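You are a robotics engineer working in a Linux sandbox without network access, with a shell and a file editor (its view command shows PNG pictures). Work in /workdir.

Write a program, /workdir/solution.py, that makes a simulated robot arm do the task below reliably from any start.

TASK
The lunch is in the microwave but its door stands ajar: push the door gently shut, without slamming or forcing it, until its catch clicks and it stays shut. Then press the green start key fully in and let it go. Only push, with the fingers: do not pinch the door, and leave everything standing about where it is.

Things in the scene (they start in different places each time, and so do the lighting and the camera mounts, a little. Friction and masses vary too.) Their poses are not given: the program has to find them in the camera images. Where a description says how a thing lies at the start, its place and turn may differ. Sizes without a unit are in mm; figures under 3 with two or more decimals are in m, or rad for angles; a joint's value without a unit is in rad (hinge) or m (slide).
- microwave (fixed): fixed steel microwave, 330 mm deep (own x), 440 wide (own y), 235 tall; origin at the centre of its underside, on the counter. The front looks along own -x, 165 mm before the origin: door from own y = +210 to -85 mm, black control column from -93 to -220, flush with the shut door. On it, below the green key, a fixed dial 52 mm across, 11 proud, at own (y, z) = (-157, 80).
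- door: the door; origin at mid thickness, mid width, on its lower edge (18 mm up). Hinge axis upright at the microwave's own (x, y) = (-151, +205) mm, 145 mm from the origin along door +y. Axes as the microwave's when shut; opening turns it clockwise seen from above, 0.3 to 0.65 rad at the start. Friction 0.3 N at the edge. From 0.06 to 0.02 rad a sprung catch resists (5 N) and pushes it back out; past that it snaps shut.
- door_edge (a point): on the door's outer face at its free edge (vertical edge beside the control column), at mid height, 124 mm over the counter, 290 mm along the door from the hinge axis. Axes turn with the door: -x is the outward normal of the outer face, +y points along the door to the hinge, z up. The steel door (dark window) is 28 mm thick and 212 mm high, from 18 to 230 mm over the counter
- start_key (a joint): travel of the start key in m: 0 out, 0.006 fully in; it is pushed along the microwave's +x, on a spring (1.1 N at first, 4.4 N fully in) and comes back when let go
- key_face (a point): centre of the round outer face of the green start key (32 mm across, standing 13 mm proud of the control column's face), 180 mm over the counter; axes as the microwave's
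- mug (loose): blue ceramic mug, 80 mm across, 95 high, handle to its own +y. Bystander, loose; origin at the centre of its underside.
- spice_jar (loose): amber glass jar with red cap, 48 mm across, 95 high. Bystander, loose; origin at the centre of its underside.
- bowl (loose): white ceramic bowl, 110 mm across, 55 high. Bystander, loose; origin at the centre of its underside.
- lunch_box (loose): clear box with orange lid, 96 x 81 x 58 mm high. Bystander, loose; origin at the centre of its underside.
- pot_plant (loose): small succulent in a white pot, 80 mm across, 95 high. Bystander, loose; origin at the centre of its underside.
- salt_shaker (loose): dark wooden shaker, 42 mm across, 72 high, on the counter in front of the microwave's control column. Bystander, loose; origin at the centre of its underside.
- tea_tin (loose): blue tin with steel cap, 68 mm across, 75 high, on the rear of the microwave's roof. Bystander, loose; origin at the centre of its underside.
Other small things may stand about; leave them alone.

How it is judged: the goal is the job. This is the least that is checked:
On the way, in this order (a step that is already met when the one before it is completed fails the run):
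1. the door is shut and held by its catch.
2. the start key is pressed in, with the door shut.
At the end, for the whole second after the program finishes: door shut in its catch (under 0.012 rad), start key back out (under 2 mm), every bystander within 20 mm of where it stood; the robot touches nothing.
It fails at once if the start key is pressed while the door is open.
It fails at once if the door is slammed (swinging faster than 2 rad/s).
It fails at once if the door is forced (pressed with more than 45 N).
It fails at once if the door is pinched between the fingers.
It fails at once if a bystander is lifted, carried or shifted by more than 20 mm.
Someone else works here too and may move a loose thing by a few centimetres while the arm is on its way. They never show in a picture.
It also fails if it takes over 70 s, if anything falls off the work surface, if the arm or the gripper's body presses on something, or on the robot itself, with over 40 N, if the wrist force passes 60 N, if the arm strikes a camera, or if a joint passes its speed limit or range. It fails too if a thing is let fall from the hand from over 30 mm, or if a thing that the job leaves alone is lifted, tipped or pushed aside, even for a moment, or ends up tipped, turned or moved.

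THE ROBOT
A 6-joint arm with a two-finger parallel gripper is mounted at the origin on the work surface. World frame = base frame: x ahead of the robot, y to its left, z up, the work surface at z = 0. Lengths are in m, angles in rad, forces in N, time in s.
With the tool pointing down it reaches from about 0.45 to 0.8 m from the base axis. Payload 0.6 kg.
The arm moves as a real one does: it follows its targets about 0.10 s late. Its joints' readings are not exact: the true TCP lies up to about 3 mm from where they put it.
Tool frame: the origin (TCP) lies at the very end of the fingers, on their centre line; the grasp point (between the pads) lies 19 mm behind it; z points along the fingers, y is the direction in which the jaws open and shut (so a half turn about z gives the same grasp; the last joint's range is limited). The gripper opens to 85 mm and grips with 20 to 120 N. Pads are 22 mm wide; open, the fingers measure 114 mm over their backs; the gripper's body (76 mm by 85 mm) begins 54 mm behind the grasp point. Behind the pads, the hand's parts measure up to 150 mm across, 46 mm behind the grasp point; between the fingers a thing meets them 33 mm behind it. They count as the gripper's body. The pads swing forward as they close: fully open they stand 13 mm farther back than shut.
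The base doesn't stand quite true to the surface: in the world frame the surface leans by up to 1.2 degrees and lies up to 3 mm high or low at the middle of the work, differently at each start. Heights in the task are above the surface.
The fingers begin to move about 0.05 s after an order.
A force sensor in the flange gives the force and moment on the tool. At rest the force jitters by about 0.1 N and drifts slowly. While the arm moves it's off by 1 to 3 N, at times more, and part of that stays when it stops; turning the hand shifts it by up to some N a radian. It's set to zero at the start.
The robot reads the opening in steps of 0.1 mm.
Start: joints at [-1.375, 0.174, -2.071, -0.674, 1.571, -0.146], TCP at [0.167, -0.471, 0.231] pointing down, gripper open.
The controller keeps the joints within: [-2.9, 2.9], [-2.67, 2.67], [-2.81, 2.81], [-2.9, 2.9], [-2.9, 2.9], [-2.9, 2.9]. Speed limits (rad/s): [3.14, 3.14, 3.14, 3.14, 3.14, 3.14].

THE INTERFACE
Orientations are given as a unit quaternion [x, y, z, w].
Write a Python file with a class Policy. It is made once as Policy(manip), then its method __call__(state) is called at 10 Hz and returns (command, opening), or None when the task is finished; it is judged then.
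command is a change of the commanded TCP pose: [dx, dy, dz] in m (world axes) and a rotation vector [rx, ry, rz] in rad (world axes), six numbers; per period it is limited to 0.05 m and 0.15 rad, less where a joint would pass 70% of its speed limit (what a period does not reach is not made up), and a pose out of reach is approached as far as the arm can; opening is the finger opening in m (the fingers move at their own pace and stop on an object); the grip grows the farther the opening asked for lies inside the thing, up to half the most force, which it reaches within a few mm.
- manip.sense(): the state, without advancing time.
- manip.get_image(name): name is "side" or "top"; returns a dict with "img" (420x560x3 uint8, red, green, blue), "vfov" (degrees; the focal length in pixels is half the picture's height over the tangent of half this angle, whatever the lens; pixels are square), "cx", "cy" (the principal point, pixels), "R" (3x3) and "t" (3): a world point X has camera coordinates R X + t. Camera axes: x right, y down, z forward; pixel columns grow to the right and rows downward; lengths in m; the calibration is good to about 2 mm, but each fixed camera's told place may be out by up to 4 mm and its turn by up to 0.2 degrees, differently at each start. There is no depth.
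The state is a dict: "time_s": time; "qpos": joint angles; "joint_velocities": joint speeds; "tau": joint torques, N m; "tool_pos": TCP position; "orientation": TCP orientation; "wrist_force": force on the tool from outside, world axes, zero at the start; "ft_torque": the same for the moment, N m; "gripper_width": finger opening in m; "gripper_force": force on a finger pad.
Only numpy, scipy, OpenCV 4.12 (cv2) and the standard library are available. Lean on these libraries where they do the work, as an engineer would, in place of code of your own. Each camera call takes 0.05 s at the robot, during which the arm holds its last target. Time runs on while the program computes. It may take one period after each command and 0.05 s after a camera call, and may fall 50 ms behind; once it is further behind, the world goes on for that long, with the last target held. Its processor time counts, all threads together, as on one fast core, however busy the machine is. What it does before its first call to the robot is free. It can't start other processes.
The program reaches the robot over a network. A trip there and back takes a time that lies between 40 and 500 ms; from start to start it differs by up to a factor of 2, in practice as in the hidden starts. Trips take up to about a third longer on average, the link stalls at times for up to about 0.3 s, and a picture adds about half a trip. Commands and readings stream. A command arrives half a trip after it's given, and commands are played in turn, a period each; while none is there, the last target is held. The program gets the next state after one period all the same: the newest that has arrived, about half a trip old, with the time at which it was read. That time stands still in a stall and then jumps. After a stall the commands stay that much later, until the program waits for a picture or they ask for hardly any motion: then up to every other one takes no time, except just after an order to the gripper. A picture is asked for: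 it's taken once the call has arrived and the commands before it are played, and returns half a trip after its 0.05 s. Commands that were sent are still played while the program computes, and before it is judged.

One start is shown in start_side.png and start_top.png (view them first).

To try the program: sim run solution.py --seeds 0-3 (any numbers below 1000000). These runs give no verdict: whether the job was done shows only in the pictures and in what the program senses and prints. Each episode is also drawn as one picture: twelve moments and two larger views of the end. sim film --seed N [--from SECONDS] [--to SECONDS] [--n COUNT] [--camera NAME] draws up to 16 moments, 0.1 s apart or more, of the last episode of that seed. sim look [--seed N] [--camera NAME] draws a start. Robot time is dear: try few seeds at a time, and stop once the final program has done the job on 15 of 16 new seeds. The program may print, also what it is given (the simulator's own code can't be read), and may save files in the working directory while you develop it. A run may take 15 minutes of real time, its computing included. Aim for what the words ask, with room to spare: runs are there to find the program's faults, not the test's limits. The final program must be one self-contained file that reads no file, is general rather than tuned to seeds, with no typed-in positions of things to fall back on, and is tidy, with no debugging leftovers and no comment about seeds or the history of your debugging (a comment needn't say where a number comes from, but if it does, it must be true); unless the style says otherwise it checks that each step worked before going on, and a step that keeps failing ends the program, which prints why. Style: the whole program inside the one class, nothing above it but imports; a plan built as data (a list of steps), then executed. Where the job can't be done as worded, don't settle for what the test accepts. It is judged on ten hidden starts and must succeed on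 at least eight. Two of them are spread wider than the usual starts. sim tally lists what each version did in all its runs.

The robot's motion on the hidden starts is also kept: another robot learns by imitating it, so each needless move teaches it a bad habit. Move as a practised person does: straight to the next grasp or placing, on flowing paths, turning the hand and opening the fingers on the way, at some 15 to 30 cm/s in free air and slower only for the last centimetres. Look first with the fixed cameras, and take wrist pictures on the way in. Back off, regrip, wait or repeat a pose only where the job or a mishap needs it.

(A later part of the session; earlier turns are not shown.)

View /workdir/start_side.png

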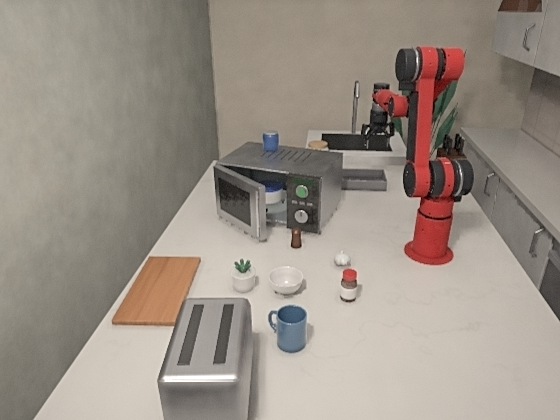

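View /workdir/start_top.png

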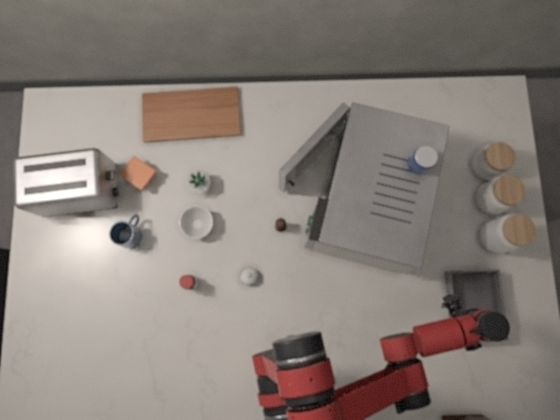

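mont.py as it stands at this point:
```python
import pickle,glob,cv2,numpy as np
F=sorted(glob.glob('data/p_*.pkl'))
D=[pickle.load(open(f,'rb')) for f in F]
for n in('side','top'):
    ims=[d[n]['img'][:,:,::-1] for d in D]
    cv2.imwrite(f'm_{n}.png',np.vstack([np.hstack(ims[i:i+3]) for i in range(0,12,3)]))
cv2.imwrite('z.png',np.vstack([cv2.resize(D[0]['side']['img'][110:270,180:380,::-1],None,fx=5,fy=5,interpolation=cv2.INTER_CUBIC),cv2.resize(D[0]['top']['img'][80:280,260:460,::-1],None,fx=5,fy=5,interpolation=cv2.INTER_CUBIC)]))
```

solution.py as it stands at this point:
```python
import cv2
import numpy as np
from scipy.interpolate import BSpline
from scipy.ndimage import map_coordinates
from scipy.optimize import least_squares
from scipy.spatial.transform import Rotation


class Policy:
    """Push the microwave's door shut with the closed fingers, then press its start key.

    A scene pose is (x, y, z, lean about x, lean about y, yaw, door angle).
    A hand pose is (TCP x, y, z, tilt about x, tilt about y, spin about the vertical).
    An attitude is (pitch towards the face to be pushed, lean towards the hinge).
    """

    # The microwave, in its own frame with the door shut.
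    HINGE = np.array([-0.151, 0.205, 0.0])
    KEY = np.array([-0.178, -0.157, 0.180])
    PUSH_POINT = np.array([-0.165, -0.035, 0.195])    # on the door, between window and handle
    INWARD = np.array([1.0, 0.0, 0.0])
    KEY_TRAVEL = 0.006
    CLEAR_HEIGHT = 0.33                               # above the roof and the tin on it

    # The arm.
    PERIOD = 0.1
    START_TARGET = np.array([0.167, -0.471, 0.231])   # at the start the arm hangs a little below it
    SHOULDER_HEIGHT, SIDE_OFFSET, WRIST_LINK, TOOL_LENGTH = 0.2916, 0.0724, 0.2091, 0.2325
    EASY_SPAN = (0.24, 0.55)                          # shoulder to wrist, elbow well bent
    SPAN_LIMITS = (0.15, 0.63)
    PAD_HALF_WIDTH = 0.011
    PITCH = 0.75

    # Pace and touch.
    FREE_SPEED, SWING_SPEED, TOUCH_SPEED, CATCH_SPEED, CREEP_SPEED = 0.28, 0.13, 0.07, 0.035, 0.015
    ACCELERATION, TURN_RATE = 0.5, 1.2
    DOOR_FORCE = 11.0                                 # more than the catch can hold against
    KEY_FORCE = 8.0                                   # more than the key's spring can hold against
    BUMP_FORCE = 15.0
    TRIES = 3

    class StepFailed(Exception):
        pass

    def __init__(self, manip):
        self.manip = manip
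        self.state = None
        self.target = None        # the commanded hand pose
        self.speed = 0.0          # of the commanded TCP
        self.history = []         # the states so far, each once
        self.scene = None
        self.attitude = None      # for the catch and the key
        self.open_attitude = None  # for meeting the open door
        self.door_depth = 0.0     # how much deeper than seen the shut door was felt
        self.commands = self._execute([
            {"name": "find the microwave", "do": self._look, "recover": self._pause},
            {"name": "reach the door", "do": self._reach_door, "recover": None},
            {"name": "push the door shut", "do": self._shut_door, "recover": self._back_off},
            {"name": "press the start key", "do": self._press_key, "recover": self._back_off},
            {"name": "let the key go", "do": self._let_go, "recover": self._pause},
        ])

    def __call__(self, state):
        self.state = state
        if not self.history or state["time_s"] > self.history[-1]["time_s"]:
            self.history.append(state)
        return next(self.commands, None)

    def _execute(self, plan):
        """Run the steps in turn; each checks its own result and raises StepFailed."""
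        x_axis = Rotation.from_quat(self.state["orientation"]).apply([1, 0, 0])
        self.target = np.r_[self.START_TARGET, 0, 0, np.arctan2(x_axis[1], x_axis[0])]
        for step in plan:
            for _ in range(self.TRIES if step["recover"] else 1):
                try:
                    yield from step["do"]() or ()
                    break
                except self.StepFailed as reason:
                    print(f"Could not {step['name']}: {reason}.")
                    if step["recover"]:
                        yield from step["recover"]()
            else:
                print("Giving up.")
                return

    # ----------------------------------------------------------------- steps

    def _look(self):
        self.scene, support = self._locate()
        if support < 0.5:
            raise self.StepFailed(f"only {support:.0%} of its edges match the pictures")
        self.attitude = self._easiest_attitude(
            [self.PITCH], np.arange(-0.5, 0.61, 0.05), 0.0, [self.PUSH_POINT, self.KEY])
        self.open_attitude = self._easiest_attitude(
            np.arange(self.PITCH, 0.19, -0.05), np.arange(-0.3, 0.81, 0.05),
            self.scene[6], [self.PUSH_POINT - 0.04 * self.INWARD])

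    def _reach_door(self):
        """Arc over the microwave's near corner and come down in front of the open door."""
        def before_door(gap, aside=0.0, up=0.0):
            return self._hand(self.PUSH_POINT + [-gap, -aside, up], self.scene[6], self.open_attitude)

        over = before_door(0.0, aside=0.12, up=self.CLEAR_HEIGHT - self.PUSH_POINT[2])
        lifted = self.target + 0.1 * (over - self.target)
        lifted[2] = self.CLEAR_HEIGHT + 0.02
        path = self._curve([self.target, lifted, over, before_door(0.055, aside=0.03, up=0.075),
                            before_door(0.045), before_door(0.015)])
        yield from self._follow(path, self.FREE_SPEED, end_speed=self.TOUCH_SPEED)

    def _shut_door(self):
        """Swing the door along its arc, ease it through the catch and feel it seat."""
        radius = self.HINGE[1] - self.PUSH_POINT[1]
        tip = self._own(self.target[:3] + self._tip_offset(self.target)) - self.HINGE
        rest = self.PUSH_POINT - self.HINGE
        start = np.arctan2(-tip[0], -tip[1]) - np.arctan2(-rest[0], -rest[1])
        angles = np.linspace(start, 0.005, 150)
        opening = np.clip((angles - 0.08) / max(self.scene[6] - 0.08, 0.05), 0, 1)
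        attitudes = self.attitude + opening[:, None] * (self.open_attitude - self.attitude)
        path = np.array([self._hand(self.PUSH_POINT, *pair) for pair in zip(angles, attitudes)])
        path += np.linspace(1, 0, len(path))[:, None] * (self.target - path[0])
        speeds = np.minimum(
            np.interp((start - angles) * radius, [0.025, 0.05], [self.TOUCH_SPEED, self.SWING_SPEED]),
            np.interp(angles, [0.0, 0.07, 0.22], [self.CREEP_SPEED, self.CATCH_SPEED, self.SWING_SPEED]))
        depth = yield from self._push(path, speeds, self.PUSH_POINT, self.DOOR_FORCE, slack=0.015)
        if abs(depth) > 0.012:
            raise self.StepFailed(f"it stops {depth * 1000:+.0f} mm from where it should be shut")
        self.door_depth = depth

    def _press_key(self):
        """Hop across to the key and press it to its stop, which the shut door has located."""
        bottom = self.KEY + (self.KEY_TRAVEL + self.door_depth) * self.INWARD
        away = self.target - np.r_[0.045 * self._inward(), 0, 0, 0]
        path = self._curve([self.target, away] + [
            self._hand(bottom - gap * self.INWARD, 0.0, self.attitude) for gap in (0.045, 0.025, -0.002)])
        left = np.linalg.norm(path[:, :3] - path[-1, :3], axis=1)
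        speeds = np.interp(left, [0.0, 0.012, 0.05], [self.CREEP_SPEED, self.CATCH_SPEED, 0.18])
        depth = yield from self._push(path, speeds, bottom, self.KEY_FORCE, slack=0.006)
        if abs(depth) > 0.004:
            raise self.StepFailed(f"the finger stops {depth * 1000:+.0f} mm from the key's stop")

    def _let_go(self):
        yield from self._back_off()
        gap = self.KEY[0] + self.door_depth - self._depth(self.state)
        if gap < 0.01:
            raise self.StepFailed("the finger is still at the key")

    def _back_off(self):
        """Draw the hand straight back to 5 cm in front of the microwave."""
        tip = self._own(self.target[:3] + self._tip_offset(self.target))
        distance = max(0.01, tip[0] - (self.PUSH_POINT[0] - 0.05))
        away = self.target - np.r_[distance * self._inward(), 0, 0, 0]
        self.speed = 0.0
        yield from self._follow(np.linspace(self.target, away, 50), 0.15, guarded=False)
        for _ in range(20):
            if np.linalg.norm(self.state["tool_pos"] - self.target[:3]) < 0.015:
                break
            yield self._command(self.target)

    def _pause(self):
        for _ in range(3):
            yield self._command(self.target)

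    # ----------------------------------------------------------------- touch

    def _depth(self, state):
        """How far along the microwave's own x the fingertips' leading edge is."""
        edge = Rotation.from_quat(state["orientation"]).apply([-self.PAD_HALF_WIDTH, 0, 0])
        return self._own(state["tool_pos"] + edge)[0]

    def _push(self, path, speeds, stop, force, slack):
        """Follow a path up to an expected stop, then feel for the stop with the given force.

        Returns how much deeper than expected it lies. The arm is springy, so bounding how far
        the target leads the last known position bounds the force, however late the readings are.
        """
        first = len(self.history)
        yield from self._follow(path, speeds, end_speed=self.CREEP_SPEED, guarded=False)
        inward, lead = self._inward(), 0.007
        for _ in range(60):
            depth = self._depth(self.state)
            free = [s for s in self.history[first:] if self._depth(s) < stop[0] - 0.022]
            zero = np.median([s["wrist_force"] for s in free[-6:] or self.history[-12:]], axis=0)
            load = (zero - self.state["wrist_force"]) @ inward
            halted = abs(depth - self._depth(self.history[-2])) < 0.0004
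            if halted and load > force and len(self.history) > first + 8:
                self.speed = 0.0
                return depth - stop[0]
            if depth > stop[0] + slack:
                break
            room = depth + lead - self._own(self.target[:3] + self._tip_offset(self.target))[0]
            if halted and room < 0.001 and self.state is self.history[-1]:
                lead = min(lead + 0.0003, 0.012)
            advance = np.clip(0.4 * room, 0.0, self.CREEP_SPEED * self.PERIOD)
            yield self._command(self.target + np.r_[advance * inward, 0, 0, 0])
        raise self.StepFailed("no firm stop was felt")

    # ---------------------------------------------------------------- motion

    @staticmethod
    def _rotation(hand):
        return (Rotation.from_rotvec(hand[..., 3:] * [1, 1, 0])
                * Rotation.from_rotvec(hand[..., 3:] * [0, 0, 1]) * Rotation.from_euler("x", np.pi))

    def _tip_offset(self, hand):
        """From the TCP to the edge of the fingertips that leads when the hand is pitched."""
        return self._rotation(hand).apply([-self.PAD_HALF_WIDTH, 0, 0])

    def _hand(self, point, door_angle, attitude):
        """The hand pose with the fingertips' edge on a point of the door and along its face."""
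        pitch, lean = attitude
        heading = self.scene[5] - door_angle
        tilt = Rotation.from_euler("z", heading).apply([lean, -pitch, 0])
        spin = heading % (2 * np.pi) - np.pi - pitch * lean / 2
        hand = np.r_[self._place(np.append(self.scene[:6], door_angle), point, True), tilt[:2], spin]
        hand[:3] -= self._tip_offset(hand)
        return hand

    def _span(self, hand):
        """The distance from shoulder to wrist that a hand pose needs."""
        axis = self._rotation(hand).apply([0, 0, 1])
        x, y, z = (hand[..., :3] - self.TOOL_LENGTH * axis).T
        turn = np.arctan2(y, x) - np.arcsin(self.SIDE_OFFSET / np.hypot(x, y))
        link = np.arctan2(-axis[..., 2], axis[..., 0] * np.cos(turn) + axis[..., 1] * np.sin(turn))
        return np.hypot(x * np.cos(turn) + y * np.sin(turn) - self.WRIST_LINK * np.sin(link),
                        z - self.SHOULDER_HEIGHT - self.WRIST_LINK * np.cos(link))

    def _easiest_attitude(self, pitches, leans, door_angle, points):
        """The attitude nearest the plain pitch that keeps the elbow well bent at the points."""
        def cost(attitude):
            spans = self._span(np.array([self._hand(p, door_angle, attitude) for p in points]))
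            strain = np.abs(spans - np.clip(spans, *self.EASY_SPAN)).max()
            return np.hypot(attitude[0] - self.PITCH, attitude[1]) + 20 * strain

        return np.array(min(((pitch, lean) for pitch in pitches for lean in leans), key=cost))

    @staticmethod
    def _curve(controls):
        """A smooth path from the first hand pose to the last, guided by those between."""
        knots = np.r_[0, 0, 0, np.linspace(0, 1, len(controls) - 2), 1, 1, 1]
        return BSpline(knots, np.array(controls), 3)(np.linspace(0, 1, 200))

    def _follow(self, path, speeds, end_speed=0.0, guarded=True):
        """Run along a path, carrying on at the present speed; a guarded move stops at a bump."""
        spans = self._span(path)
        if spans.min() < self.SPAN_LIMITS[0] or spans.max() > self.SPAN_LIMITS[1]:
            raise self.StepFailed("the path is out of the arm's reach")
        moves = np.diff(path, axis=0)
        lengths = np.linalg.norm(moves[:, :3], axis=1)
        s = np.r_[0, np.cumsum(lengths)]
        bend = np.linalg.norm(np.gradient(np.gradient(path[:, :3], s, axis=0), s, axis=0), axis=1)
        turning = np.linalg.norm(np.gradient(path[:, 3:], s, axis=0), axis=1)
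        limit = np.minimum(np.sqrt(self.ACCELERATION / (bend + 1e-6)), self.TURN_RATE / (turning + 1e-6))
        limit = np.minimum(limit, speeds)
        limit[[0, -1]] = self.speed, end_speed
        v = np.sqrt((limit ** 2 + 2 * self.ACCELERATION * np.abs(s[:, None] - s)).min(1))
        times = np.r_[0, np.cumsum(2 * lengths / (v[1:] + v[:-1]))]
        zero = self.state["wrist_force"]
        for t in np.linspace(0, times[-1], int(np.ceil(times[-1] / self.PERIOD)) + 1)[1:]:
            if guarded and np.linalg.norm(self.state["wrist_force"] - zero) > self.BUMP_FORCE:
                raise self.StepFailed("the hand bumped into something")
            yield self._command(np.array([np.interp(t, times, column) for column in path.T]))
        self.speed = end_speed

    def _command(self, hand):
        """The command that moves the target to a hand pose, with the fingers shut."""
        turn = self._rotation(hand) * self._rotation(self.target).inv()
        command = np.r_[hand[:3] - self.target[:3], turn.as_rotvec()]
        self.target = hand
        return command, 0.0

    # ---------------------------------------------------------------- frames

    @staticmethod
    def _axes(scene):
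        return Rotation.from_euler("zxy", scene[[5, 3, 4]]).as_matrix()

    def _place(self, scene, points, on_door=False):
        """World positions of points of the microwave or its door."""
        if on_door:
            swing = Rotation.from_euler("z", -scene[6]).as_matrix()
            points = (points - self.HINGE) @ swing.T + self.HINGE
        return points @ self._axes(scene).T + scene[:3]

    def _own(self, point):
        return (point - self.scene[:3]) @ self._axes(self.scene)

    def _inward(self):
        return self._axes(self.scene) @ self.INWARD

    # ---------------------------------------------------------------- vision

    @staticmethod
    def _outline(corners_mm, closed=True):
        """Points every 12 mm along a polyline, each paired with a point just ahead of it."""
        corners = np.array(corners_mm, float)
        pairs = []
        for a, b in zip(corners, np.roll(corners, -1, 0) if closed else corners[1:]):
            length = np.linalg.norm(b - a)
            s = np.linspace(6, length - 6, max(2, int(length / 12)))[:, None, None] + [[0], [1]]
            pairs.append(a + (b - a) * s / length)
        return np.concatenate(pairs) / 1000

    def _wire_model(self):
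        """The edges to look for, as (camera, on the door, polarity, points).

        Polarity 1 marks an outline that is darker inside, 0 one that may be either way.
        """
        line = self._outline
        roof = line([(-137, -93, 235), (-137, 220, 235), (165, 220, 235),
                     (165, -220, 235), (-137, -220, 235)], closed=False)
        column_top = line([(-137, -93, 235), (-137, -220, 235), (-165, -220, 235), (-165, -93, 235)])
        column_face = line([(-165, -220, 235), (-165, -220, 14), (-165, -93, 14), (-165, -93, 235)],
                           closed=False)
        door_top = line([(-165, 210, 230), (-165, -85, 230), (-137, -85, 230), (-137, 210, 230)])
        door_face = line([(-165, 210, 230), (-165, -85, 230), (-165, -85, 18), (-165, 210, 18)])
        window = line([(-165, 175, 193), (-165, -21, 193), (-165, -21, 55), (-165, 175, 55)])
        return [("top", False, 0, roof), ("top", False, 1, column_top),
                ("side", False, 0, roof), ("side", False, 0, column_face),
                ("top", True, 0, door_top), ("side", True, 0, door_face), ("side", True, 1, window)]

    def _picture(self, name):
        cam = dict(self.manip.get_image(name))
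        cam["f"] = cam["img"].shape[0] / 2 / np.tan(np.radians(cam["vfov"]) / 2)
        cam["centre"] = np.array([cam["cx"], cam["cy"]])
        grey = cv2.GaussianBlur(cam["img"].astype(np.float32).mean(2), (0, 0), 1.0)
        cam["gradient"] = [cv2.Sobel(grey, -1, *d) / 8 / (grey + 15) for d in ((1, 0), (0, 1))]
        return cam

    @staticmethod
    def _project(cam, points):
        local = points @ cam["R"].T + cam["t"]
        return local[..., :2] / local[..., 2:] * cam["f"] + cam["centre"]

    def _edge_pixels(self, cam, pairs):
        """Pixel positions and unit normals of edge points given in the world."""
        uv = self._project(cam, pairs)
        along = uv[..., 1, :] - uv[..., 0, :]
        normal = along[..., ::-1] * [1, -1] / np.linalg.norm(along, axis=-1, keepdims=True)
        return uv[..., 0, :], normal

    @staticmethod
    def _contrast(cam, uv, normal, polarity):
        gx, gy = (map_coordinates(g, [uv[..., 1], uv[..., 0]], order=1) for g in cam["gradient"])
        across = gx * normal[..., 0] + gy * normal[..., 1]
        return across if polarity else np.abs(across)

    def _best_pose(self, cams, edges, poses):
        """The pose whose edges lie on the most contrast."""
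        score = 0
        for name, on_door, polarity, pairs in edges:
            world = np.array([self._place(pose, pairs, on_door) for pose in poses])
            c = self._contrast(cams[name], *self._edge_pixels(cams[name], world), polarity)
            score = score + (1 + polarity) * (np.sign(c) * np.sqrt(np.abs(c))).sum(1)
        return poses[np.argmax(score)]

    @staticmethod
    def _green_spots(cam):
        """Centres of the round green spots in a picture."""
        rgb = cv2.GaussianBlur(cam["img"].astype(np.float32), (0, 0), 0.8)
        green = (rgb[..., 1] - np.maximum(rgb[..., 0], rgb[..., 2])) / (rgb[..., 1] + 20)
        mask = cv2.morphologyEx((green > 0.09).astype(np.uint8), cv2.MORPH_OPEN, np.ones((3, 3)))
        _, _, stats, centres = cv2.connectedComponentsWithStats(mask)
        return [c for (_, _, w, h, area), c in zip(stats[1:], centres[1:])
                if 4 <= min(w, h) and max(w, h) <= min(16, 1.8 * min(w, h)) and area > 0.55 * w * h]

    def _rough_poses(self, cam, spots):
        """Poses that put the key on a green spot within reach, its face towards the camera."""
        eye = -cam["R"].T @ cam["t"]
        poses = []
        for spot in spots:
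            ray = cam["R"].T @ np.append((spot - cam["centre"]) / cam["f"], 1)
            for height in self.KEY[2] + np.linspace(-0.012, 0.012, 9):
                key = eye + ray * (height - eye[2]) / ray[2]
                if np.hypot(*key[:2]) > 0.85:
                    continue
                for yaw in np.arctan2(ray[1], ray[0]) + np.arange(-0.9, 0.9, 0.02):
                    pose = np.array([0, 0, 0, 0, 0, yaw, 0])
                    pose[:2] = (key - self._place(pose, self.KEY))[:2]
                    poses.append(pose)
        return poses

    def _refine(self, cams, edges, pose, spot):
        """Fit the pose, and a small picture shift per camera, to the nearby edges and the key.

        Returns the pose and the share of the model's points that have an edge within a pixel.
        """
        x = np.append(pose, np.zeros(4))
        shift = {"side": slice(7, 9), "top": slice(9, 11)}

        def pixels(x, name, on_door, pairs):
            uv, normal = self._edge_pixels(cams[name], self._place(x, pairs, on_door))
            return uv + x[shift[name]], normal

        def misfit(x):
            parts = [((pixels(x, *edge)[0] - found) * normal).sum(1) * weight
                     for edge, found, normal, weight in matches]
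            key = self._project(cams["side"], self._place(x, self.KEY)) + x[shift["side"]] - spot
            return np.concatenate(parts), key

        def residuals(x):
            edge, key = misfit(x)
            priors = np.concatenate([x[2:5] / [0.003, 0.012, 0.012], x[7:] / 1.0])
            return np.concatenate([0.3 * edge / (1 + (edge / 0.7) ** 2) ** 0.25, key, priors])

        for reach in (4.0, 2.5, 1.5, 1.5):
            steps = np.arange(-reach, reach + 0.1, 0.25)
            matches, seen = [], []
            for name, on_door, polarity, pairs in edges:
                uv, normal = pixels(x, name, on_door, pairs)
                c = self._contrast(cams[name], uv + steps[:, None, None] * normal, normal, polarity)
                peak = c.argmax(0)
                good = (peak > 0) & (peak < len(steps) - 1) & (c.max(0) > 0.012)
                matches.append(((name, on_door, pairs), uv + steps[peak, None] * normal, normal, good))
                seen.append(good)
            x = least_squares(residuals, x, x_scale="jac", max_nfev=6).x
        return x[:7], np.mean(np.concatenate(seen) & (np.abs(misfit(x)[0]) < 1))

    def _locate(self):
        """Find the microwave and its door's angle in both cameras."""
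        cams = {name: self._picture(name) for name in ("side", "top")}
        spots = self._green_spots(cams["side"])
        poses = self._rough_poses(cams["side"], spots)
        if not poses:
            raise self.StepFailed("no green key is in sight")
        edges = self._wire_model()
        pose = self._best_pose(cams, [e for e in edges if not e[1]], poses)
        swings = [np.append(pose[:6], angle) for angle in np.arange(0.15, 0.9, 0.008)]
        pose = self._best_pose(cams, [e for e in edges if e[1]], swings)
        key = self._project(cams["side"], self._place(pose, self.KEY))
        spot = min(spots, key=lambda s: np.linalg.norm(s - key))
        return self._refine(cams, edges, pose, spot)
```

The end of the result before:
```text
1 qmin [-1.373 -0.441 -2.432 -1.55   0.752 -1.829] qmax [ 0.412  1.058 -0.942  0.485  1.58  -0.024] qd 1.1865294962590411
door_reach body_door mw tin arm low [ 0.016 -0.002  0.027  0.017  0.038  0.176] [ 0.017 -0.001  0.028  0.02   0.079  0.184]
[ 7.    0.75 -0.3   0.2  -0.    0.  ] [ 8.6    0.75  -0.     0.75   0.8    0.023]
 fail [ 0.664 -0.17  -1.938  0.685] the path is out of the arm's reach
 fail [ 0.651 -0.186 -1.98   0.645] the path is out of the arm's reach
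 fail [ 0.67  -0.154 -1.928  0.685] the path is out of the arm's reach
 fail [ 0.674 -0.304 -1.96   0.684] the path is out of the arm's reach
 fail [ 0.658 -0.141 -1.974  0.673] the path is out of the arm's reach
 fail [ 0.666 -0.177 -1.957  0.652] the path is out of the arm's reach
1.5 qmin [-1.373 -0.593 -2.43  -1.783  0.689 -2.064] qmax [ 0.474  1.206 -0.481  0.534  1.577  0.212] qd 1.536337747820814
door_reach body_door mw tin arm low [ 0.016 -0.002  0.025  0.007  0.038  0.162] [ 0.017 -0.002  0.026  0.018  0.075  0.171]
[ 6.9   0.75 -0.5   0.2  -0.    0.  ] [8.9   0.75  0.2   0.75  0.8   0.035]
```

```bash
cd /workdir; python3 - <<'E'
s=open('solution.py').read()
s=s.replace("""            return np.hypot(attitude[0] - self.PITCH, attitude[1]) + 20 * strain
""","""            steep = max(0.0, 0.4 - attitude[0])       # brings the knuckles close to the door
            return np.hypot(attitude[0] - self.PITCH, attitude[1]) + 5 * steep + (strain / 0.05) ** 2
""").replace("np.arange(-0.3, 0.81, 0.05)","np.arange(-0.3, 1.01, 0.1)").replace("(0.24, 0.55) ","(0.25, 0.55) ")
open('solution.py','w').write(s)
E
python3 off.py
cat > tv2.py <<'E'
import pickle,glob,cv2,numpy as np,time
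from solution import Policy as P
from scipy.spatial.transform import Rotation as R
np.set_printoptions(suppress=True,linewidth=200,precision=3)
rng=np.random.default_rng(1)
class M:
    def get_image(s,n): return s.d[n]
for f in sorted(glob.glob('data/p_*.pkl')):
    m=M();d=m.d=pickle.load(open(f,'rb'));p=P(m);p0,q0=p._locate();k0=p._place(p0,p.KEY);E=[]
    for i in range(10):
        m.d={}
        for n in('side','top'):
            c=dict(d[n]);o=-c['R'].T@c['t']+rng.uniform(-1,1,3)*.003;c['R']=R.from_rotvec(rng.uniform(-1,1,3)*.0025).as_matrix()@c['R'];c['t']=-c['R']@o
            c['img']=np.clip(c['img']*rng.uniform(.6,1.3)*rng.uniform(.93,1.07,3)+rng.normal(0,2,c['img'].shape),0,255).astype(np.uint8);m.d[n]=c
        try:
            p1,q=p._locate();E.append(np.r_[abs(p._place(p1,p.KEY)-k0)*1e3,abs(p1-p0)[5:],-q])
        except Exception as e: print(e)
    print(round(q0,2),np.max(E,0),d['st']['tool_pos'],d['st2']['tool_pos'])
E
python3 tv2.py
```

```text
1 qmin [-1.373 -0.441 -2.425 -1.55   0.492 -1.829] qmax [ 0.416  1.132 -0.858  0.567  1.573  0.214] qd 1.3445727035447752
door_reach body_door mw tin arm low [0.019 0.003 0.027 0.016 0.038 0.16 ] [0.021 0.006 0.028 0.019 0.079 0.179]
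[ 7.    0.75 -0.3   0.35  0.    0.  ] [ 8.6    0.75  -0.     0.75   1.     0.023]
 fail [ 0.664 -0.17  -1.938  0.685] the path is out of the arm's reach
 fail [ 0.67  -0.154 -1.928  0.685] the path is out of the arm's reach
 fail [ 0.658 -0.141 -1.974  0.673] the path is out of the arm's reach
 fail [ 0.666 -0.177 -1.957  0.652] the path is out of the arm's reach
1.5 qmin [-1.373 -0.593 -2.428 -1.783  0.494 -2.064] qmax [ 0.484  1.343 -0.476  0.578  1.579  0.315] qd 1.5699517137195595
door_reach body_door mw tin arm low [ 0.016 -0.003  0.026  0.007  0.017  0.16 ] [0.019 0.003 0.026 0.017 0.063 0.164]
[ 6.9   0.75 -0.5   0.2   0.    0.  ] [8.9   0.75  0.15  0.75  1.    0.035]
no green key is in sight
0.65 [ 36.318 106.507   2.184   0.703   0.335  -0.237] [ 0.166 -0.466  0.223] [ 0.166 -0.466  0.223]
0.68 [100.976 569.401   2.324   0.343   0.381  -0.114] [ 0.166 -0.466  0.223] [ 0.166 -0.466  0.223]
0.71 [ 3.509  5.141  3.084  0.01   0.093 -0.456] [ 0.166 -0.466  0.223] [ 0.166 -0.466  0.223]
no green key is in sight
no green key is in sight
no green key is in sight
no green key is in sight
0.68 [ 5.213  6.852  1.221  0.021  0.12  -0.477] [ 0.167 -0.47   0.227] [ 0.167 -0.47   0.227]
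no green key is in sight
no green key is in sight
0.75 [87.974 75.978  2.004  0.327  0.32  -0.251] [ 0.166 -0.466  0.223] [ 0.166 -0.466  0.223]
no green key is in sight
0.67 [183.456 394.096   2.78    0.411   0.407  -0.145] [ 0.167 -0.47   0.227] [ 0.167 -0.47   0.227]
0.78 [192.111 436.64    2.99    0.41    0.365  -0.245] [ 0.166 -0.466  0.223] [ 0.166 -0.466  0.223]
no green key is in sight
no green key is in sight
no green key is in sight
0.71 [ 2.874  4.53   1.34   0.011  0.009 -0.674] [ 0.166 -0.466  0.226] [ 0.166 -0.466  0.226]
0.81 [ 4.158  5.568  1.609  0.004  0.003 -0.757] [ 0.166 -0.466  0.223] [ 0.166 -0.466  0.223]
0.68 [142.343 651.277   2.352   0.489   0.492  -0.168] [ 0.166 -0.466  0.223] [ 0.166 -0.466  0.223]
0.77 [ 3.873  3.55   1.488  0.004  0.004 -0.73 ] [ 0.166 -0.466  0.223] [ 0.166 -0.466  0.223]
0.8 [ 2.187  5.076  1.817  0.004  0.003 -0.77 ] [ 0.166 -0.466  0.226] [ 0.166 -0.466  0.226]
```

```bash
cd /workdir; python3 - <<'E'
s=open('solution.py').read()
a=s.index("    @staticmethod\n    def _green_spots");b=s.index("    def _refine")
s=s[:a]+'''    def _key_spots(self, cam):
        """The three greenest key-sized spots that would be within reach at the key's height."""
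        rgb = cam["img"] / np.median(cam["img"].reshape(-1, 3), axis=0)
        green = rgb[..., 1] - (rgb[..., 0] + rgb[..., 2]) / 2
        blob = cv2.GaussianBlur(green, (0, 0), 2.2) - cv2.GaussianBlur(green, (0, 0), 4.5)
        rows, cols = np.nonzero((blob == cv2.dilate(blob, np.ones((9, 9)))) & (blob > 0.015))
        spots = []
        for _, row, col in sorted(zip(-blob[rows, cols], rows, cols)):
            patch = cv2.getRectSubPix(blob.astype(np.float32), (9, 9), (float(col), float(row)))
            spot = np.array([col, row]) - 4 + center_of_mass(np.maximum(patch - patch[4, 4] / 2, 0))[::-1]
            if np.hypot(*self._on_level(cam, spot, self.KEY[2])[:2]) < 0.85:
                spots.append(spot)
        return spots[:3]

    @staticmethod
    def _on_level(cam, pixel, height):
        """The world point at a given height that a pixel shows."""
        eye = -cam["R"].T @ cam["t"]
        ray = cam["R"].T @ np.append((pixel - cam["centre"]) / cam["f"], 1)
        return eye + ray * (height - eye[2]) / ray[2]

    def _rough_poses(self, cam, spot):
        """Poses that put the key on a spot of the picture, its face towards the camera."""
        view = np.arctan2(cam["R"][2, 1], cam["R"][2, 0])
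        keys = [self._on_level(cam, spot, self.KEY[2] + error) for error in np.linspace(-0.018, 0.018, 13)]
        poses = []
        for yaw in view + np.arange(-0.9, 0.9, 0.02):
            arm = Rotation.from_euler("z", yaw).apply(self.KEY)
            poses += [np.r_[(key - arm)[:2], 0, 0, 0, yaw, 0] for key in keys]
        return np.array(poses)

'''+s[b:]
s=s.replace("import map_coordinates","import center_of_mass, map_coordinates")
a=s.index("    def _locate")
s=s[:a]+'''    def _locate(self):
        """Find the microwave and its door's angle; returns the pose and the edges' support for it."""
        cams = {name: self._picture(name) for name in ("side", "top")}
        edges = self._wire_model()
        body, door = [e for e in edges if not e[1]], [e for e in edges if e[1]]
        fits = []
        for spot in self._key_spots(cams["side"]):
            pose = self._best_pose(cams, body, self._rough_poses(cams["side"], spot))
            pose, _ = self._refine(cams, body, pose, spot)
            swings = np.array([np.append(pose[:6], angle) for angle in np.arange(0.15, 0.9, 0.008)])
            fits.append(self._refine(cams, edges, self._best_pose(cams, door, swings), spot))
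            if fits[-1][1] > 0.6:
                break
        if not fits:
            raise self.StepFailed("no green key is in sight")
        return max(fits, key=lambda fit: fit[1])
'''
s=s.replace('''            world = np.array([self._place(pose, pairs, on_door) for pose in poses])
''','''            world = self._place(poses, pairs.reshape(-1, 3), on_door).reshape(len(poses), -1, 2, 3)
''')
s=s.replace('scene[[5, 3, 4]]).as_matrix()','scene[..., [5, 3, 4]]).as_matrix()')
s=s.replace('''        """World positions of points of the microwave or its door."""
        if on_door:
            swing = Rotation.from_euler("z", -scene[6]).as_matrix()
            points = (points - self.HINGE) @ swing.T + self.HINGE
        return points @ self._axes(scene).T + scene[:3]
''','''        """World positions of points of the microwave or its door, for one scene pose or many."""
        if on_door:
            swing = Rotation.from_rotvec(scene[..., 6:] * [0, 0, -1]).as_matrix()
            points = (points - self.HINGE) @ swing.mT + self.HINGE
        origin = scene[:3] if scene.ndim == 1 else scene[:, None, :3]
        return points @ self._axes(scene).mT + origin
''')
s=s.replace('''grey = cv2.GaussianBlur(cam["img"].astype(np.float32).mean(2), (0, 0), 1.0)''','''grey = cv2.GaussianBlur(cam["img"].astype(np.float32).mean(2), (0, 0), 1.0)
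        grey /= np.median(grey)''').replace("(grey + 15)","(grey + 0.12)")
open('solution.py','w').write(s)
E
sed -i 's/p=P(m);p0,q0=p._locate();/p=P(m);t=time.process_time();p0,q0=p._locate();print(p0,round(time.process_time()-t,2),end=" ");/; s/,d\[.st.\]\[.tool_pos.\],d\[.st2.\]\[.tool_pos.\]//' tv2.py; python3 tv2.py
```

```text
Traceback (most recent call last):
  File "/workdir/tv2.py", line 9, in <module>
    m=M();d=m.d=pickle.load(open(f,'rb'));p=P(m);t=time.process_time();p0,q0=p._locate();print(p0,round(time.process_time()-t,2),end=" ");k0=p._place(p0,p.KEY);E=[]
                                                                             ~~~~~~~~~^^
  File "/workdir/solution.py", line 436, in _locate
    fits.append(self._refine(cams, edges, self._best_pose(cams, door, swings), spot))
                ~~~~~~~~~~~~^^^^^^^^^^^^^^^^^^^^^^^^^^^^^^^^^^^^^^^^^^^^^^^^^^^^^^^^
  File "/workdir/solution.py", line 417, in _refine
    uv, normal = pixels(x, name, on_door, pairs)
                 ~~~~~~^^^^^^^^^^^^^^^^^^^^^^^^^
  File "/workdir/solution.py", line 399, in pixels
    uv, normal = self._edge_pixels(cams[name], self._place(x, pairs, on_door))
                                               ~~~~~~~~~~~^^^^^^^^^^^^^^^^^^^
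  File "/workdir/solution.py", line 281, in _place
    swing = Rotation.from_rotvec(scene[..., 6:] * [0, 0, -1]).as_matrix()
                                 ~~~~~~~~~~~~~~~^~~~~~~~~~~~
ValueError: operands could not be broadcast together with shapes (5,) (3,)
```

```bash
cd /workdir; sed -i 's/scene\[\.\.\., 6:\] \*/scene[..., 6:7] */' solution.py; python3 tv2.py
```

```text
[ 0.602 -0.273 -0.001  0.003  0.012 -1.519  0.521] 0.39 0.66 [ 2.854  4.424  1.897  0.006  0.009 -0.595]
[ 0.581 -0.32  -0.002  0.006  0.009 -1.891  0.486] 0.32 0.71 [ 3.775  4.214  1.967  0.006  0.009 -0.598]
[ 0.598 -0.245 -0.003  0.005  0.003 -1.863  0.527] 0.36 0.69 [ 3.736  5.173  2.952  0.004  0.003 -0.687]
[ 0.629 -0.303 -0.002 -0.002  0.006 -1.868  0.633] 0.37 0.7 [ 4.534  4.134  0.987  0.016  0.123 -0.508]
[ 0.56  -0.238 -0.001  0.    -0.003 -1.665  0.518] 0.37 0.75 [ 2.585  5.515  1.952  0.003  0.003 -0.72 ]
[ 0.615 -0.169 -0.002  0.008  0.005 -1.791  0.419] 0.39 0.67 [ 4.154  5.135  2.836  0.007  0.005 -0.631]
[ 0.55  -0.224 -0.     0.003  0.009 -1.751  0.493] 0.38 0.76 [ 4.596  5.797  1.965  0.003  0.002 -0.732]
[ 0.574 -0.317 -0.002  0.005  0.006 -1.811  0.369] 0.37 0.71 [ 2.248  4.632  2.318  0.01   0.035 -0.604]
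[ 0.583 -0.222  0.    -0.002  0.01  -1.585  0.458] 0.39 0.81 [ 4.081  5.58   1.776  0.003  0.003 -0.77 ]
[ 0.646 -0.274 -0.003 -0.     0.009 -1.589  0.365] 0.4 0.71 [ 3.236  5.389  1.19   0.004  0.006 -0.67 ]
[ 0.631 -0.316 -0.004  0.007  0.013 -1.84   0.363] 0.33 0.78 [ 4.946  3.698  1.707  0.002  0.004 -0.739]
[ 0.572 -0.173 -0.002 -0.003 -0.    -1.893  0.449] 0.36 0.82 [ 2.58   5.275  1.729  0.003  0.003 -0.778]
```

```bash
cd /workdir; cat > tv3.py <<'E'
import pickle,glob,cv2,numpy as np
from solution import Policy as P
class M:
    def get_image(s,n): return s.d[n]
T=[]
for f in sorted(glob.glob('data/p_*.pkl'))[:12]:
    m=M();m.d=pickle.load(open(f,'rb'));p=P(m);p0,q=p._locate();cams={n:p._picture(n) for n in('side','top')}
    A=np.arange(.15,.9,.004);poses=np.array([np.append(p0[:6],a) for a in A]);im=np.full((300,564,3),255,np.uint8);tot=0
    for (n,d,pol,pr),col in zip([e for e in p._wire_model() if e[1]],[(255,0,0),(0,160,0),(0,0,255)]):
        w=p._place(poses,pr.reshape(-1,3),d).reshape(len(A),-1,2,3);c=p._contrast(cams[n],*p._edge_pixels(cams[n],w),pol);s=(1+pol)*(np.sign(c)*np.sqrt(abs(c))).sum(1);tot=tot+s
        cv2.polylines(im,[np.c_[np.arange(len(A))*3,250-s*4].astype(np.int32)],0,col)
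    cv2.polylines(im,[np.c_[np.arange(len(A))*3,250-tot*4].astype(np.int32)],0,(0,0,0));x=int((p0[6]-.15)/.004*3);cv2.line(im,(x,0),(x,300),(128,128,128));T.append(im)
cv2.imwrite('z.png',np.vstack([np.hstack(T[i:i+3]) for i in range(0,12,3)]))
E
python3 tv3.py
```

View /workdir/z.png

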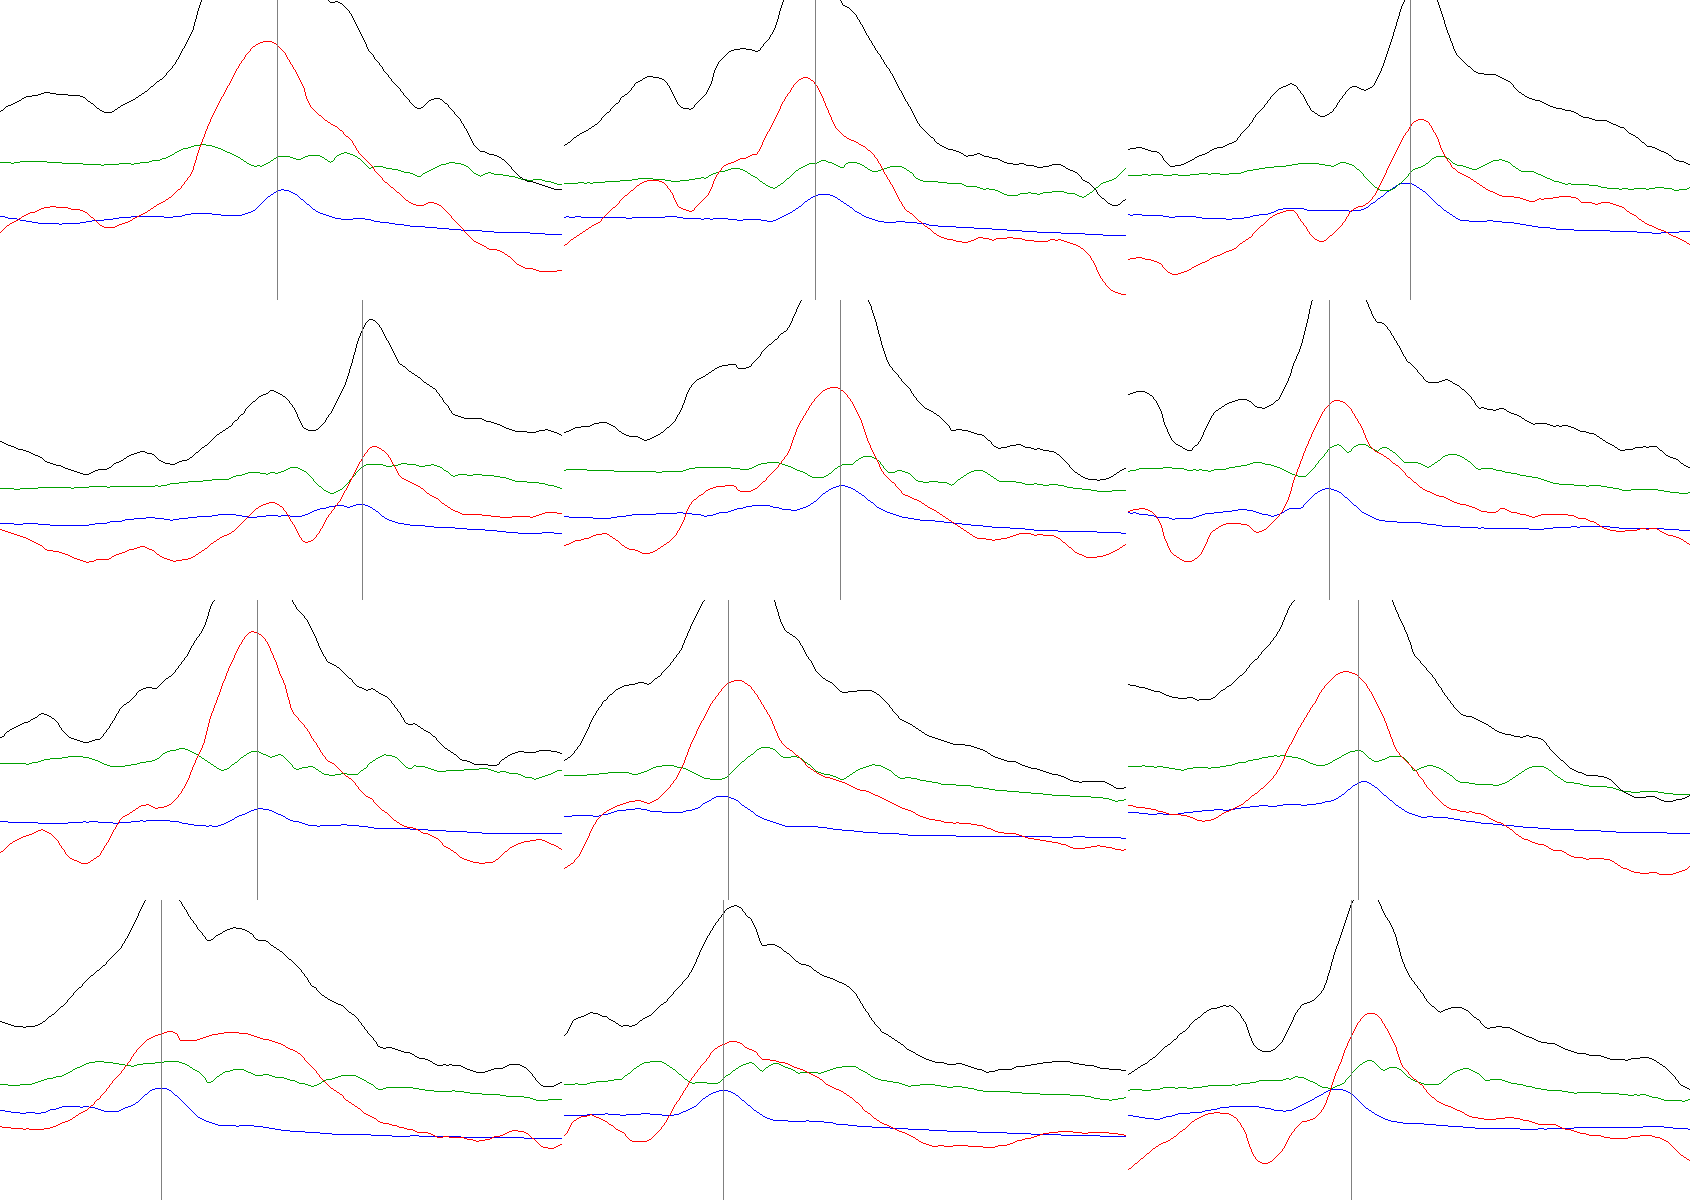

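```bash
cd /workdir; python3 - <<'E'
s=open('solution.py').read()
a=s.index("    def _wire_model")
s=s[:a]+'''    def _wire_model(self):
        """The edges to look for; the weight counts in the coarse search only."""
        def edge(camera, corners, closed=True, door=False, dark_inside=False, weight=1):
            return {"camera": camera, "pairs": self._outline(corners, closed), "door": door,
                    "dark_inside": dark_inside, "weight": weight}

        roof = [(-137, -93, 235), (-137, 220, 235), (165, 220, 235), (165, -220, 235), (-137, -220, 235)]
        column_top = [(-137, -93, 235), (-137, -220, 235), (-165, -220, 235), (-165, -93, 235)]
        column_face = [(-165, -220, 235), (-165, -220, 14), (-165, -93, 14), (-165, -93, 235)]
        door_top = [(-165, 210, 230), (-165, -85, 230), (-137, -85, 230), (-137, 210, 230)]
        door_face = [(-165, 210, 230), (-165, -85, 230), (-165, -85, 18), (-165, 210, 18)]
        window = [(-165, 175, 193), (-165, -21, 193), (-165, -21, 55), (-165, 175, 55)]
        return [edge("top", roof, closed=False),
                edge("top", column_top, dark_inside=True, weight=2),
                edge("side", roof, closed=False),
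                edge("side", column_face, closed=False),
                edge("top", door_top, door=True, weight=3),
                edge("side", door_face, door=True),
                edge("side", window, door=True, dark_inside=True, weight=2)]

    def _picture(self, name):
        cam = dict(self.manip.get_image(name))
        cam["f"] = cam["img"].shape[0] / 2 / np.tan(np.radians(cam["vfov"]) / 2)
        cam["centre"] = np.array([cam["cx"], cam["cy"]])
        cam["shift"] = slice(7, 9) if name == "side" else slice(9, 11)
        grey = cv2.GaussianBlur(cam["img"].astype(np.float32).mean(2), (0, 0), 1.0)
        grey /= np.median(grey)
        cam["gradient"] = [cv2.Sobel(grey, -1, *d) / 8 / (grey + 0.12) for d in ((1, 0), (0, 1))]
        return cam

    def _project(self, cam, fit, points, on_door=False):
        """The pixels that show model points, for one fit or many."""
        local = self._place(fit, points, on_door) @ cam["R"].T + cam["t"]
        return local[..., :2] / local[..., 2:] * cam["f"] + cam["centre"] + fit[..., None, cam["shift"]]

    @staticmethod
    def _on_level(cam, pixel, height):
        """The world point at a given height that a pixel shows."""
        eye = -cam["R"].T @ cam["t"]
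        ray = cam["R"].T @ np.append((pixel - cam["centre"]) / cam["f"], 1)
        return eye + ray * (height - eye[2]) / ray[2]

    def _edge_pixels(self, cams, edge, fit):
        """Pixel positions and unit normals along an edge."""
        uv = self._project(cams[edge["camera"]], fit, edge["pairs"].reshape(-1, 3), edge["door"])
        along = uv[..., 1::2, :] - uv[..., ::2, :]
        return uv[..., ::2, :], along[..., ::-1] * [1, -1] / np.linalg.norm(along, axis=-1, keepdims=True)

    @staticmethod
    def _contrast(cams, edge, uv, normal):
        gx, gy = (map_coordinates(g, [uv[..., 1], uv[..., 0]], order=1)
                  for g in cams[edge["camera"]]["gradient"])
        across = gx * normal[..., 0] + gy * normal[..., 1]
        return across if edge["dark_inside"] else np.abs(across)

    def _best_fit(self, cams, edges, fits):
        """The fit whose edges lie on the most contrast."""
        score = 0
        for edge in edges:
            contrast = self._contrast(cams, edge, *self._edge_pixels(cams, edge, fits))
            score = score + edge["weight"] * (np.sign(contrast) * np.sqrt(np.abs(contrast))).sum(1)
        return fits[np.argmax(score)]

    def _key_spots(self, cam):
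        """The three greenest key-sized spots that would be within reach at the key's height."""
        rgb = cam["img"] / np.median(cam["img"].reshape(-1, 3), axis=0)
        green = (rgb[..., 1] - (rgb[..., 0] + rgb[..., 2]) / 2).astype(np.float32)
        blob = cv2.GaussianBlur(green, (0, 0), 2.2) - cv2.GaussianBlur(green, (0, 0), 4.5)
        rows, cols = np.nonzero((blob == cv2.dilate(blob, np.ones((9, 9)))) & (blob > 0.015))
        spots = []
        for _, row, col in sorted(zip(-blob[rows, cols], rows, cols)):
            patch = cv2.getRectSubPix(blob, (9, 9), (float(col), float(row)))
            spot = np.array([col, row]) - 4 + center_of_mass(np.maximum(patch - patch[4, 4] / 2, 0))[::-1]
            if np.hypot(*self._on_level(cam, spot, self.KEY[2])[:2]) < 0.85:
                spots.append(spot)
        return spots[:3]

    def _rough_fits(self, cam, spot):
        """Fits that put the key on a spot of the picture, its face towards the camera."""
        keys = [self._on_level(cam, spot, self.KEY[2] + error) for error in np.linspace(-0.018, 0.018, 13)]
        yaws = np.arctan2(cam["R"][2, 1], cam["R"][2, 0]) + np.arange(-0.9, 0.9, 0.02)
        arms = Rotation.from_euler("z", yaws[:, None]).apply(self.KEY)
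        fits = np.zeros((len(keys), len(yaws), 11))
        fits[..., :2] = (np.array(keys)[:, None] - arms)[..., :2]
        fits[..., 5] = yaws
        return fits.reshape(-1, 11)

    def _refine(self, cams, edges, fit, spot):
        """Pull a fit onto the nearby edges and the key's spot.

        Returns it with the share of the model's points that have an edge within a pixel.
        """
        def misfit(fit):
            return np.concatenate([((self._edge_pixels(cams, edge, fit)[0] - found) * normal).sum(1)[good]
                                   for edge, found, normal, good in matches])

        def residuals(fit):
            off = misfit(fit)
            key = self._project(cams["side"], fit, self.KEY[None])[0] - spot
            priors = np.r_[fit[2:5] / [0.003, 0.012, 0.012], fit[7:]]
            return np.r_[0.3 * off / (1 + (off / 0.7) ** 2) ** 0.25, key, priors]

        for reach in (3.0, 1.5, 1.5):
            steps = np.arange(-reach, reach + 0.1, 0.25)
            matches = []
            for edge in edges:
                uv, normal = self._edge_pixels(cams, edge, fit)
                contrast = self._contrast(cams, edge, uv + steps[:, None, None] * normal, normal)
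                peak = contrast.argmax(0)
                good = (peak > 0) & (peak < len(steps) - 1) & (contrast.max(0) > 0.012)
                matches.append((edge, uv + steps[peak, None] * normal, normal, good))
            fit = least_squares(residuals, fit, method="lm", max_nfev=5).x
        return fit, np.sum(np.abs(misfit(fit)) < 1) / sum(len(edge["pairs"]) for edge in edges)

    def _locate(self):
        """Find the microwave and its door's angle; returns the scene pose and its edges' support."""
        cams = {name: self._picture(name) for name in ("side", "top")}
        edges = self._wire_model()
        body, door = [e for e in edges if not e["door"]], [e for e in edges if e["door"]]
        angles = np.arange(0.15, 0.9, 0.008)
        results = []
        for spot in self._key_spots(cams["side"]):
            fit = self._best_fit(cams, body, self._rough_fits(cams["side"], spot))
            swings = np.tile(self._refine(cams, body, fit, spot)[0], (len(angles), 1))
            swings[:, 6] = angles
            results.append(self._refine(cams, edges, self._best_fit(cams, door, swings), spot))
            if results[-1][1] > 0.55:
                break
        if not results:
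            raise self.StepFailed("no green key is in sight")
        fit, support = max(results, key=lambda result: result[1])
        return fit[:7], support
'''
s=s.replace('''door angle).
''','''door angle).
    A fit is a scene pose followed by a pixel shift for each camera's calibration error.
''',1).replace("support < 0.5:","support < 0.45:")
s=s.replace('method="lm", max_nfev=5','x_scale="jac", max_nfev=5')
open('solution.py','w').write(s)
E
sed -i 's/range(10)/range(25)/' tv2.py; OMP_NUM_THREADS=1 python3 tv2.py
cat > mkdev.py <<'E'
s=open('solution.py').read().replace("class Policy:","class Base:")
s+='''

class Policy(Base):
    def __init__(self,m):
        super().__init__(m); self.log=[]; self.pics={}; self.fin=None
    def _picture(self,n):
        c=super()._picture(n); self.pics.setdefault(n,{k:c[k] for k in('img','vfov','cx','cy','R','t')}); return c
    def _push(self,*a,**k):
        d=yield from super()._push(*a,**k)
        print('stop %+.1f mm at %.1f s'%(d*1e3,self.state['time_s'])); return d
    def _locate(self):
        r=super()._locate(); print(r[0].round(3),round(r[1],2)); return r
    def __call__(self,s):
        import pickle
        out=super().__call__(s); self.log.append((dict(s),self.target.copy()))
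        if out is None:
            end={n:self.manip.get_image(n) for n in('side','top')}
            print('att',self.attitude.round(2),self.open_attitude.round(2),'done %.1f'%s['time_s'])
            pickle.dump(dict(log=self.log,scene=self.scene,end=end,**self.pics),open('/workdir/data/r_%.4f.pkl'%self.scene[0],'wb'))
        return out
'''
open('dev.py','w').write(s)
E
cat > pl.py <<'E'
import pickle,numpy as np,sys
from solution import Policy
np.set_printoptions(suppress=True,linewidth=200,precision=2)
d=pickle.load(open(sys.argv[1],'rb'));p=Policy(None);p.scene=d['scene'];last=None
for i,(s,c) in enumerate(d['log']):
    C=p._own(c[:3]+p._tip_offset(c))*1e3;v=0 if last is None else np.linalg.norm(C-last)*10;last=C
    print('%.2f'%s['time_s'],C.round(1),'v%.0f'%v,'%.1f'%(p._depth(s)*1e3),(s['wrist_force']@p._axes(p.scene)).round(1))
E
```

```text
[ 0.602 -0.272 -0.001  0.004  0.012 -1.519  0.52 ] 0.23 0.66 [ 3.565  4.707  2.046  0.006  0.009 -0.579]
[ 0.581 -0.32  -0.002  0.006  0.007 -1.889  0.491] 0.22 0.67 [ 5.732 10.173  2.159  0.021  0.009 -0.465]
[ 0.598 -0.245 -0.003  0.005  0.003 -1.863  0.527] 0.24 0.69 [ 4.726  6.238  2.577  0.008  0.007 -0.61 ]
[ 0.629 -0.303 -0.002 -0.002  0.006 -1.868  0.633] 0.24 0.69 [ 7.905  7.552  2.009  0.041  0.107 -0.469]
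[ 0.56  -0.238 -0.001  0.    -0.003 -1.664  0.518] 0.23 0.75 [ 3.517  5.369  1.745  0.003  0.003 -0.726]
[ 0.614 -0.169 -0.002  0.008  0.006 -1.793  0.417] 0.23 0.68 [ 5.039  4.679  2.238  0.009  0.009 -0.624]
[ 0.55  -0.224 -0.     0.002  0.009 -1.751  0.493] 0.23 0.77 [ 4.061  4.796  2.406  0.003  0.006 -0.73 ]
[ 0.574 -0.317 -0.002  0.005  0.006 -1.812  0.368] 0.22 0.7 [ 5.343  6.884  1.573  0.01   0.01  -0.562]
[ 0.583 -0.222  0.    -0.002  0.01  -1.585  0.458] 0.23 0.81 [ 3.845  5.862  2.764  0.003  0.007 -0.755]
[ 0.646 -0.274 -0.003  0.     0.009 -1.589  0.366] 0.22 0.7 [ 5.864  4.     2.003  0.011  0.017 -0.585]
[ 0.631 -0.316 -0.004  0.007  0.012 -1.84   0.363] 0.2 0.78 [ 4.5    5.082  2.051  0.008  0.011 -0.483]
[ 0.572 -0.173 -0.002 -0.003  0.    -1.892  0.449] 0.22 0.83 [ 7.947  6.474  3.15   0.005  0.003 -0.631]
```

```bash
cd /workdir; python3 - <<'E'
s=open('solution.py').read()
s=s.replace('''    def _refine(self''','''    def _nearby_fits(self, fit):
        """Fits turned a little about the key, with the top picture shifted by a few pixels."""
        shifts = np.arange(-4.0, 4.1)
        turn, du, dv = (g.ravel() for g in np.meshgrid(np.linspace(-0.06, 0.06, 9), shifts, shifts))
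        fits = np.tile(fit, (len(turn), 1))
        fits[:, [5, 9, 10]] += np.column_stack([turn, du, dv])
        fits[:, :3] += self._place(fit, self.KEY) - self._place(fits, self.KEY[None])[:, 0]
        return fits

    def _refine(self''')
s=s.replace('''            swings = np.tile(''','''            fit = self._best_fit(cams, body, self._nearby_fits(fit))
            swings = np.tile(''').replace("(3.0, 1.5, 1.5)","(3.0, 2.5, 1.5, 1.5)").replace("max_nfev=5","max_nfev=6")
open('solution.py','w').write(s)
E
OMP_NUM_THREADS=1 python3 tv2.py
```

```text
[ 0.602 -0.273 -0.001  0.003  0.013 -1.521  0.519] 0.34 0.65 [ 4.029  5.052  1.953  0.008  0.011 -0.581]
[ 0.581 -0.32  -0.002  0.006  0.009 -1.891  0.486] 0.34 0.71 [ 4.274  5.225  2.189  0.006  0.007 -0.575]
[ 0.598 -0.245 -0.003  0.005  0.003 -1.863  0.527] 0.33 0.7 [ 4.688  6.21   2.536  0.007  0.004 -0.639]
[ 0.63  -0.303 -0.002 -0.002  0.007 -1.867  0.632] 0.31 0.71 [ 7.318  7.69   2.069  0.039  0.106 -0.471]
[ 0.56  -0.238 -0.001  0.    -0.003 -1.664  0.518] 0.37 0.75 [ 3.556  5.29   1.71   0.003  0.002 -0.73 ]
[ 0.614 -0.169 -0.002  0.009  0.006 -1.791  0.419] 0.31 0.67 [ 5.232  4.565  1.977  0.008  0.013 -0.645]
[ 0.55  -0.224 -0.     0.003  0.009 -1.751  0.493] 0.34 0.76 [ 4.178  4.714  2.412  0.003  0.006 -0.726]
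[ 0.574 -0.317 -0.002  0.005  0.006 -1.811  0.369] 0.26 0.71 [ 3.578  6.112  1.617  0.009  0.009 -0.668]
[ 0.583 -0.222  0.    -0.002  0.01  -1.585  0.458] 0.36 0.81 [ 3.816  5.881  2.772  0.003  0.007 -0.747]
[ 0.646 -0.274 -0.003 -0.001  0.01  -1.588  0.366] 0.37 0.7 [ 4.428  3.913  2.175  0.009  0.007 -0.6  ]
[ 0.631 -0.316 -0.004  0.007  0.013 -1.84   0.363] 0.36 0.78 [ 4.627  5.123  2.023  0.005  0.01  -0.722]
[ 0.572 -0.173 -0.002 -0.003 -0.    -1.893  0.449] 0.35 0.81 [ 3.365  5.118  3.107  0.004  0.003 -0.763]
```

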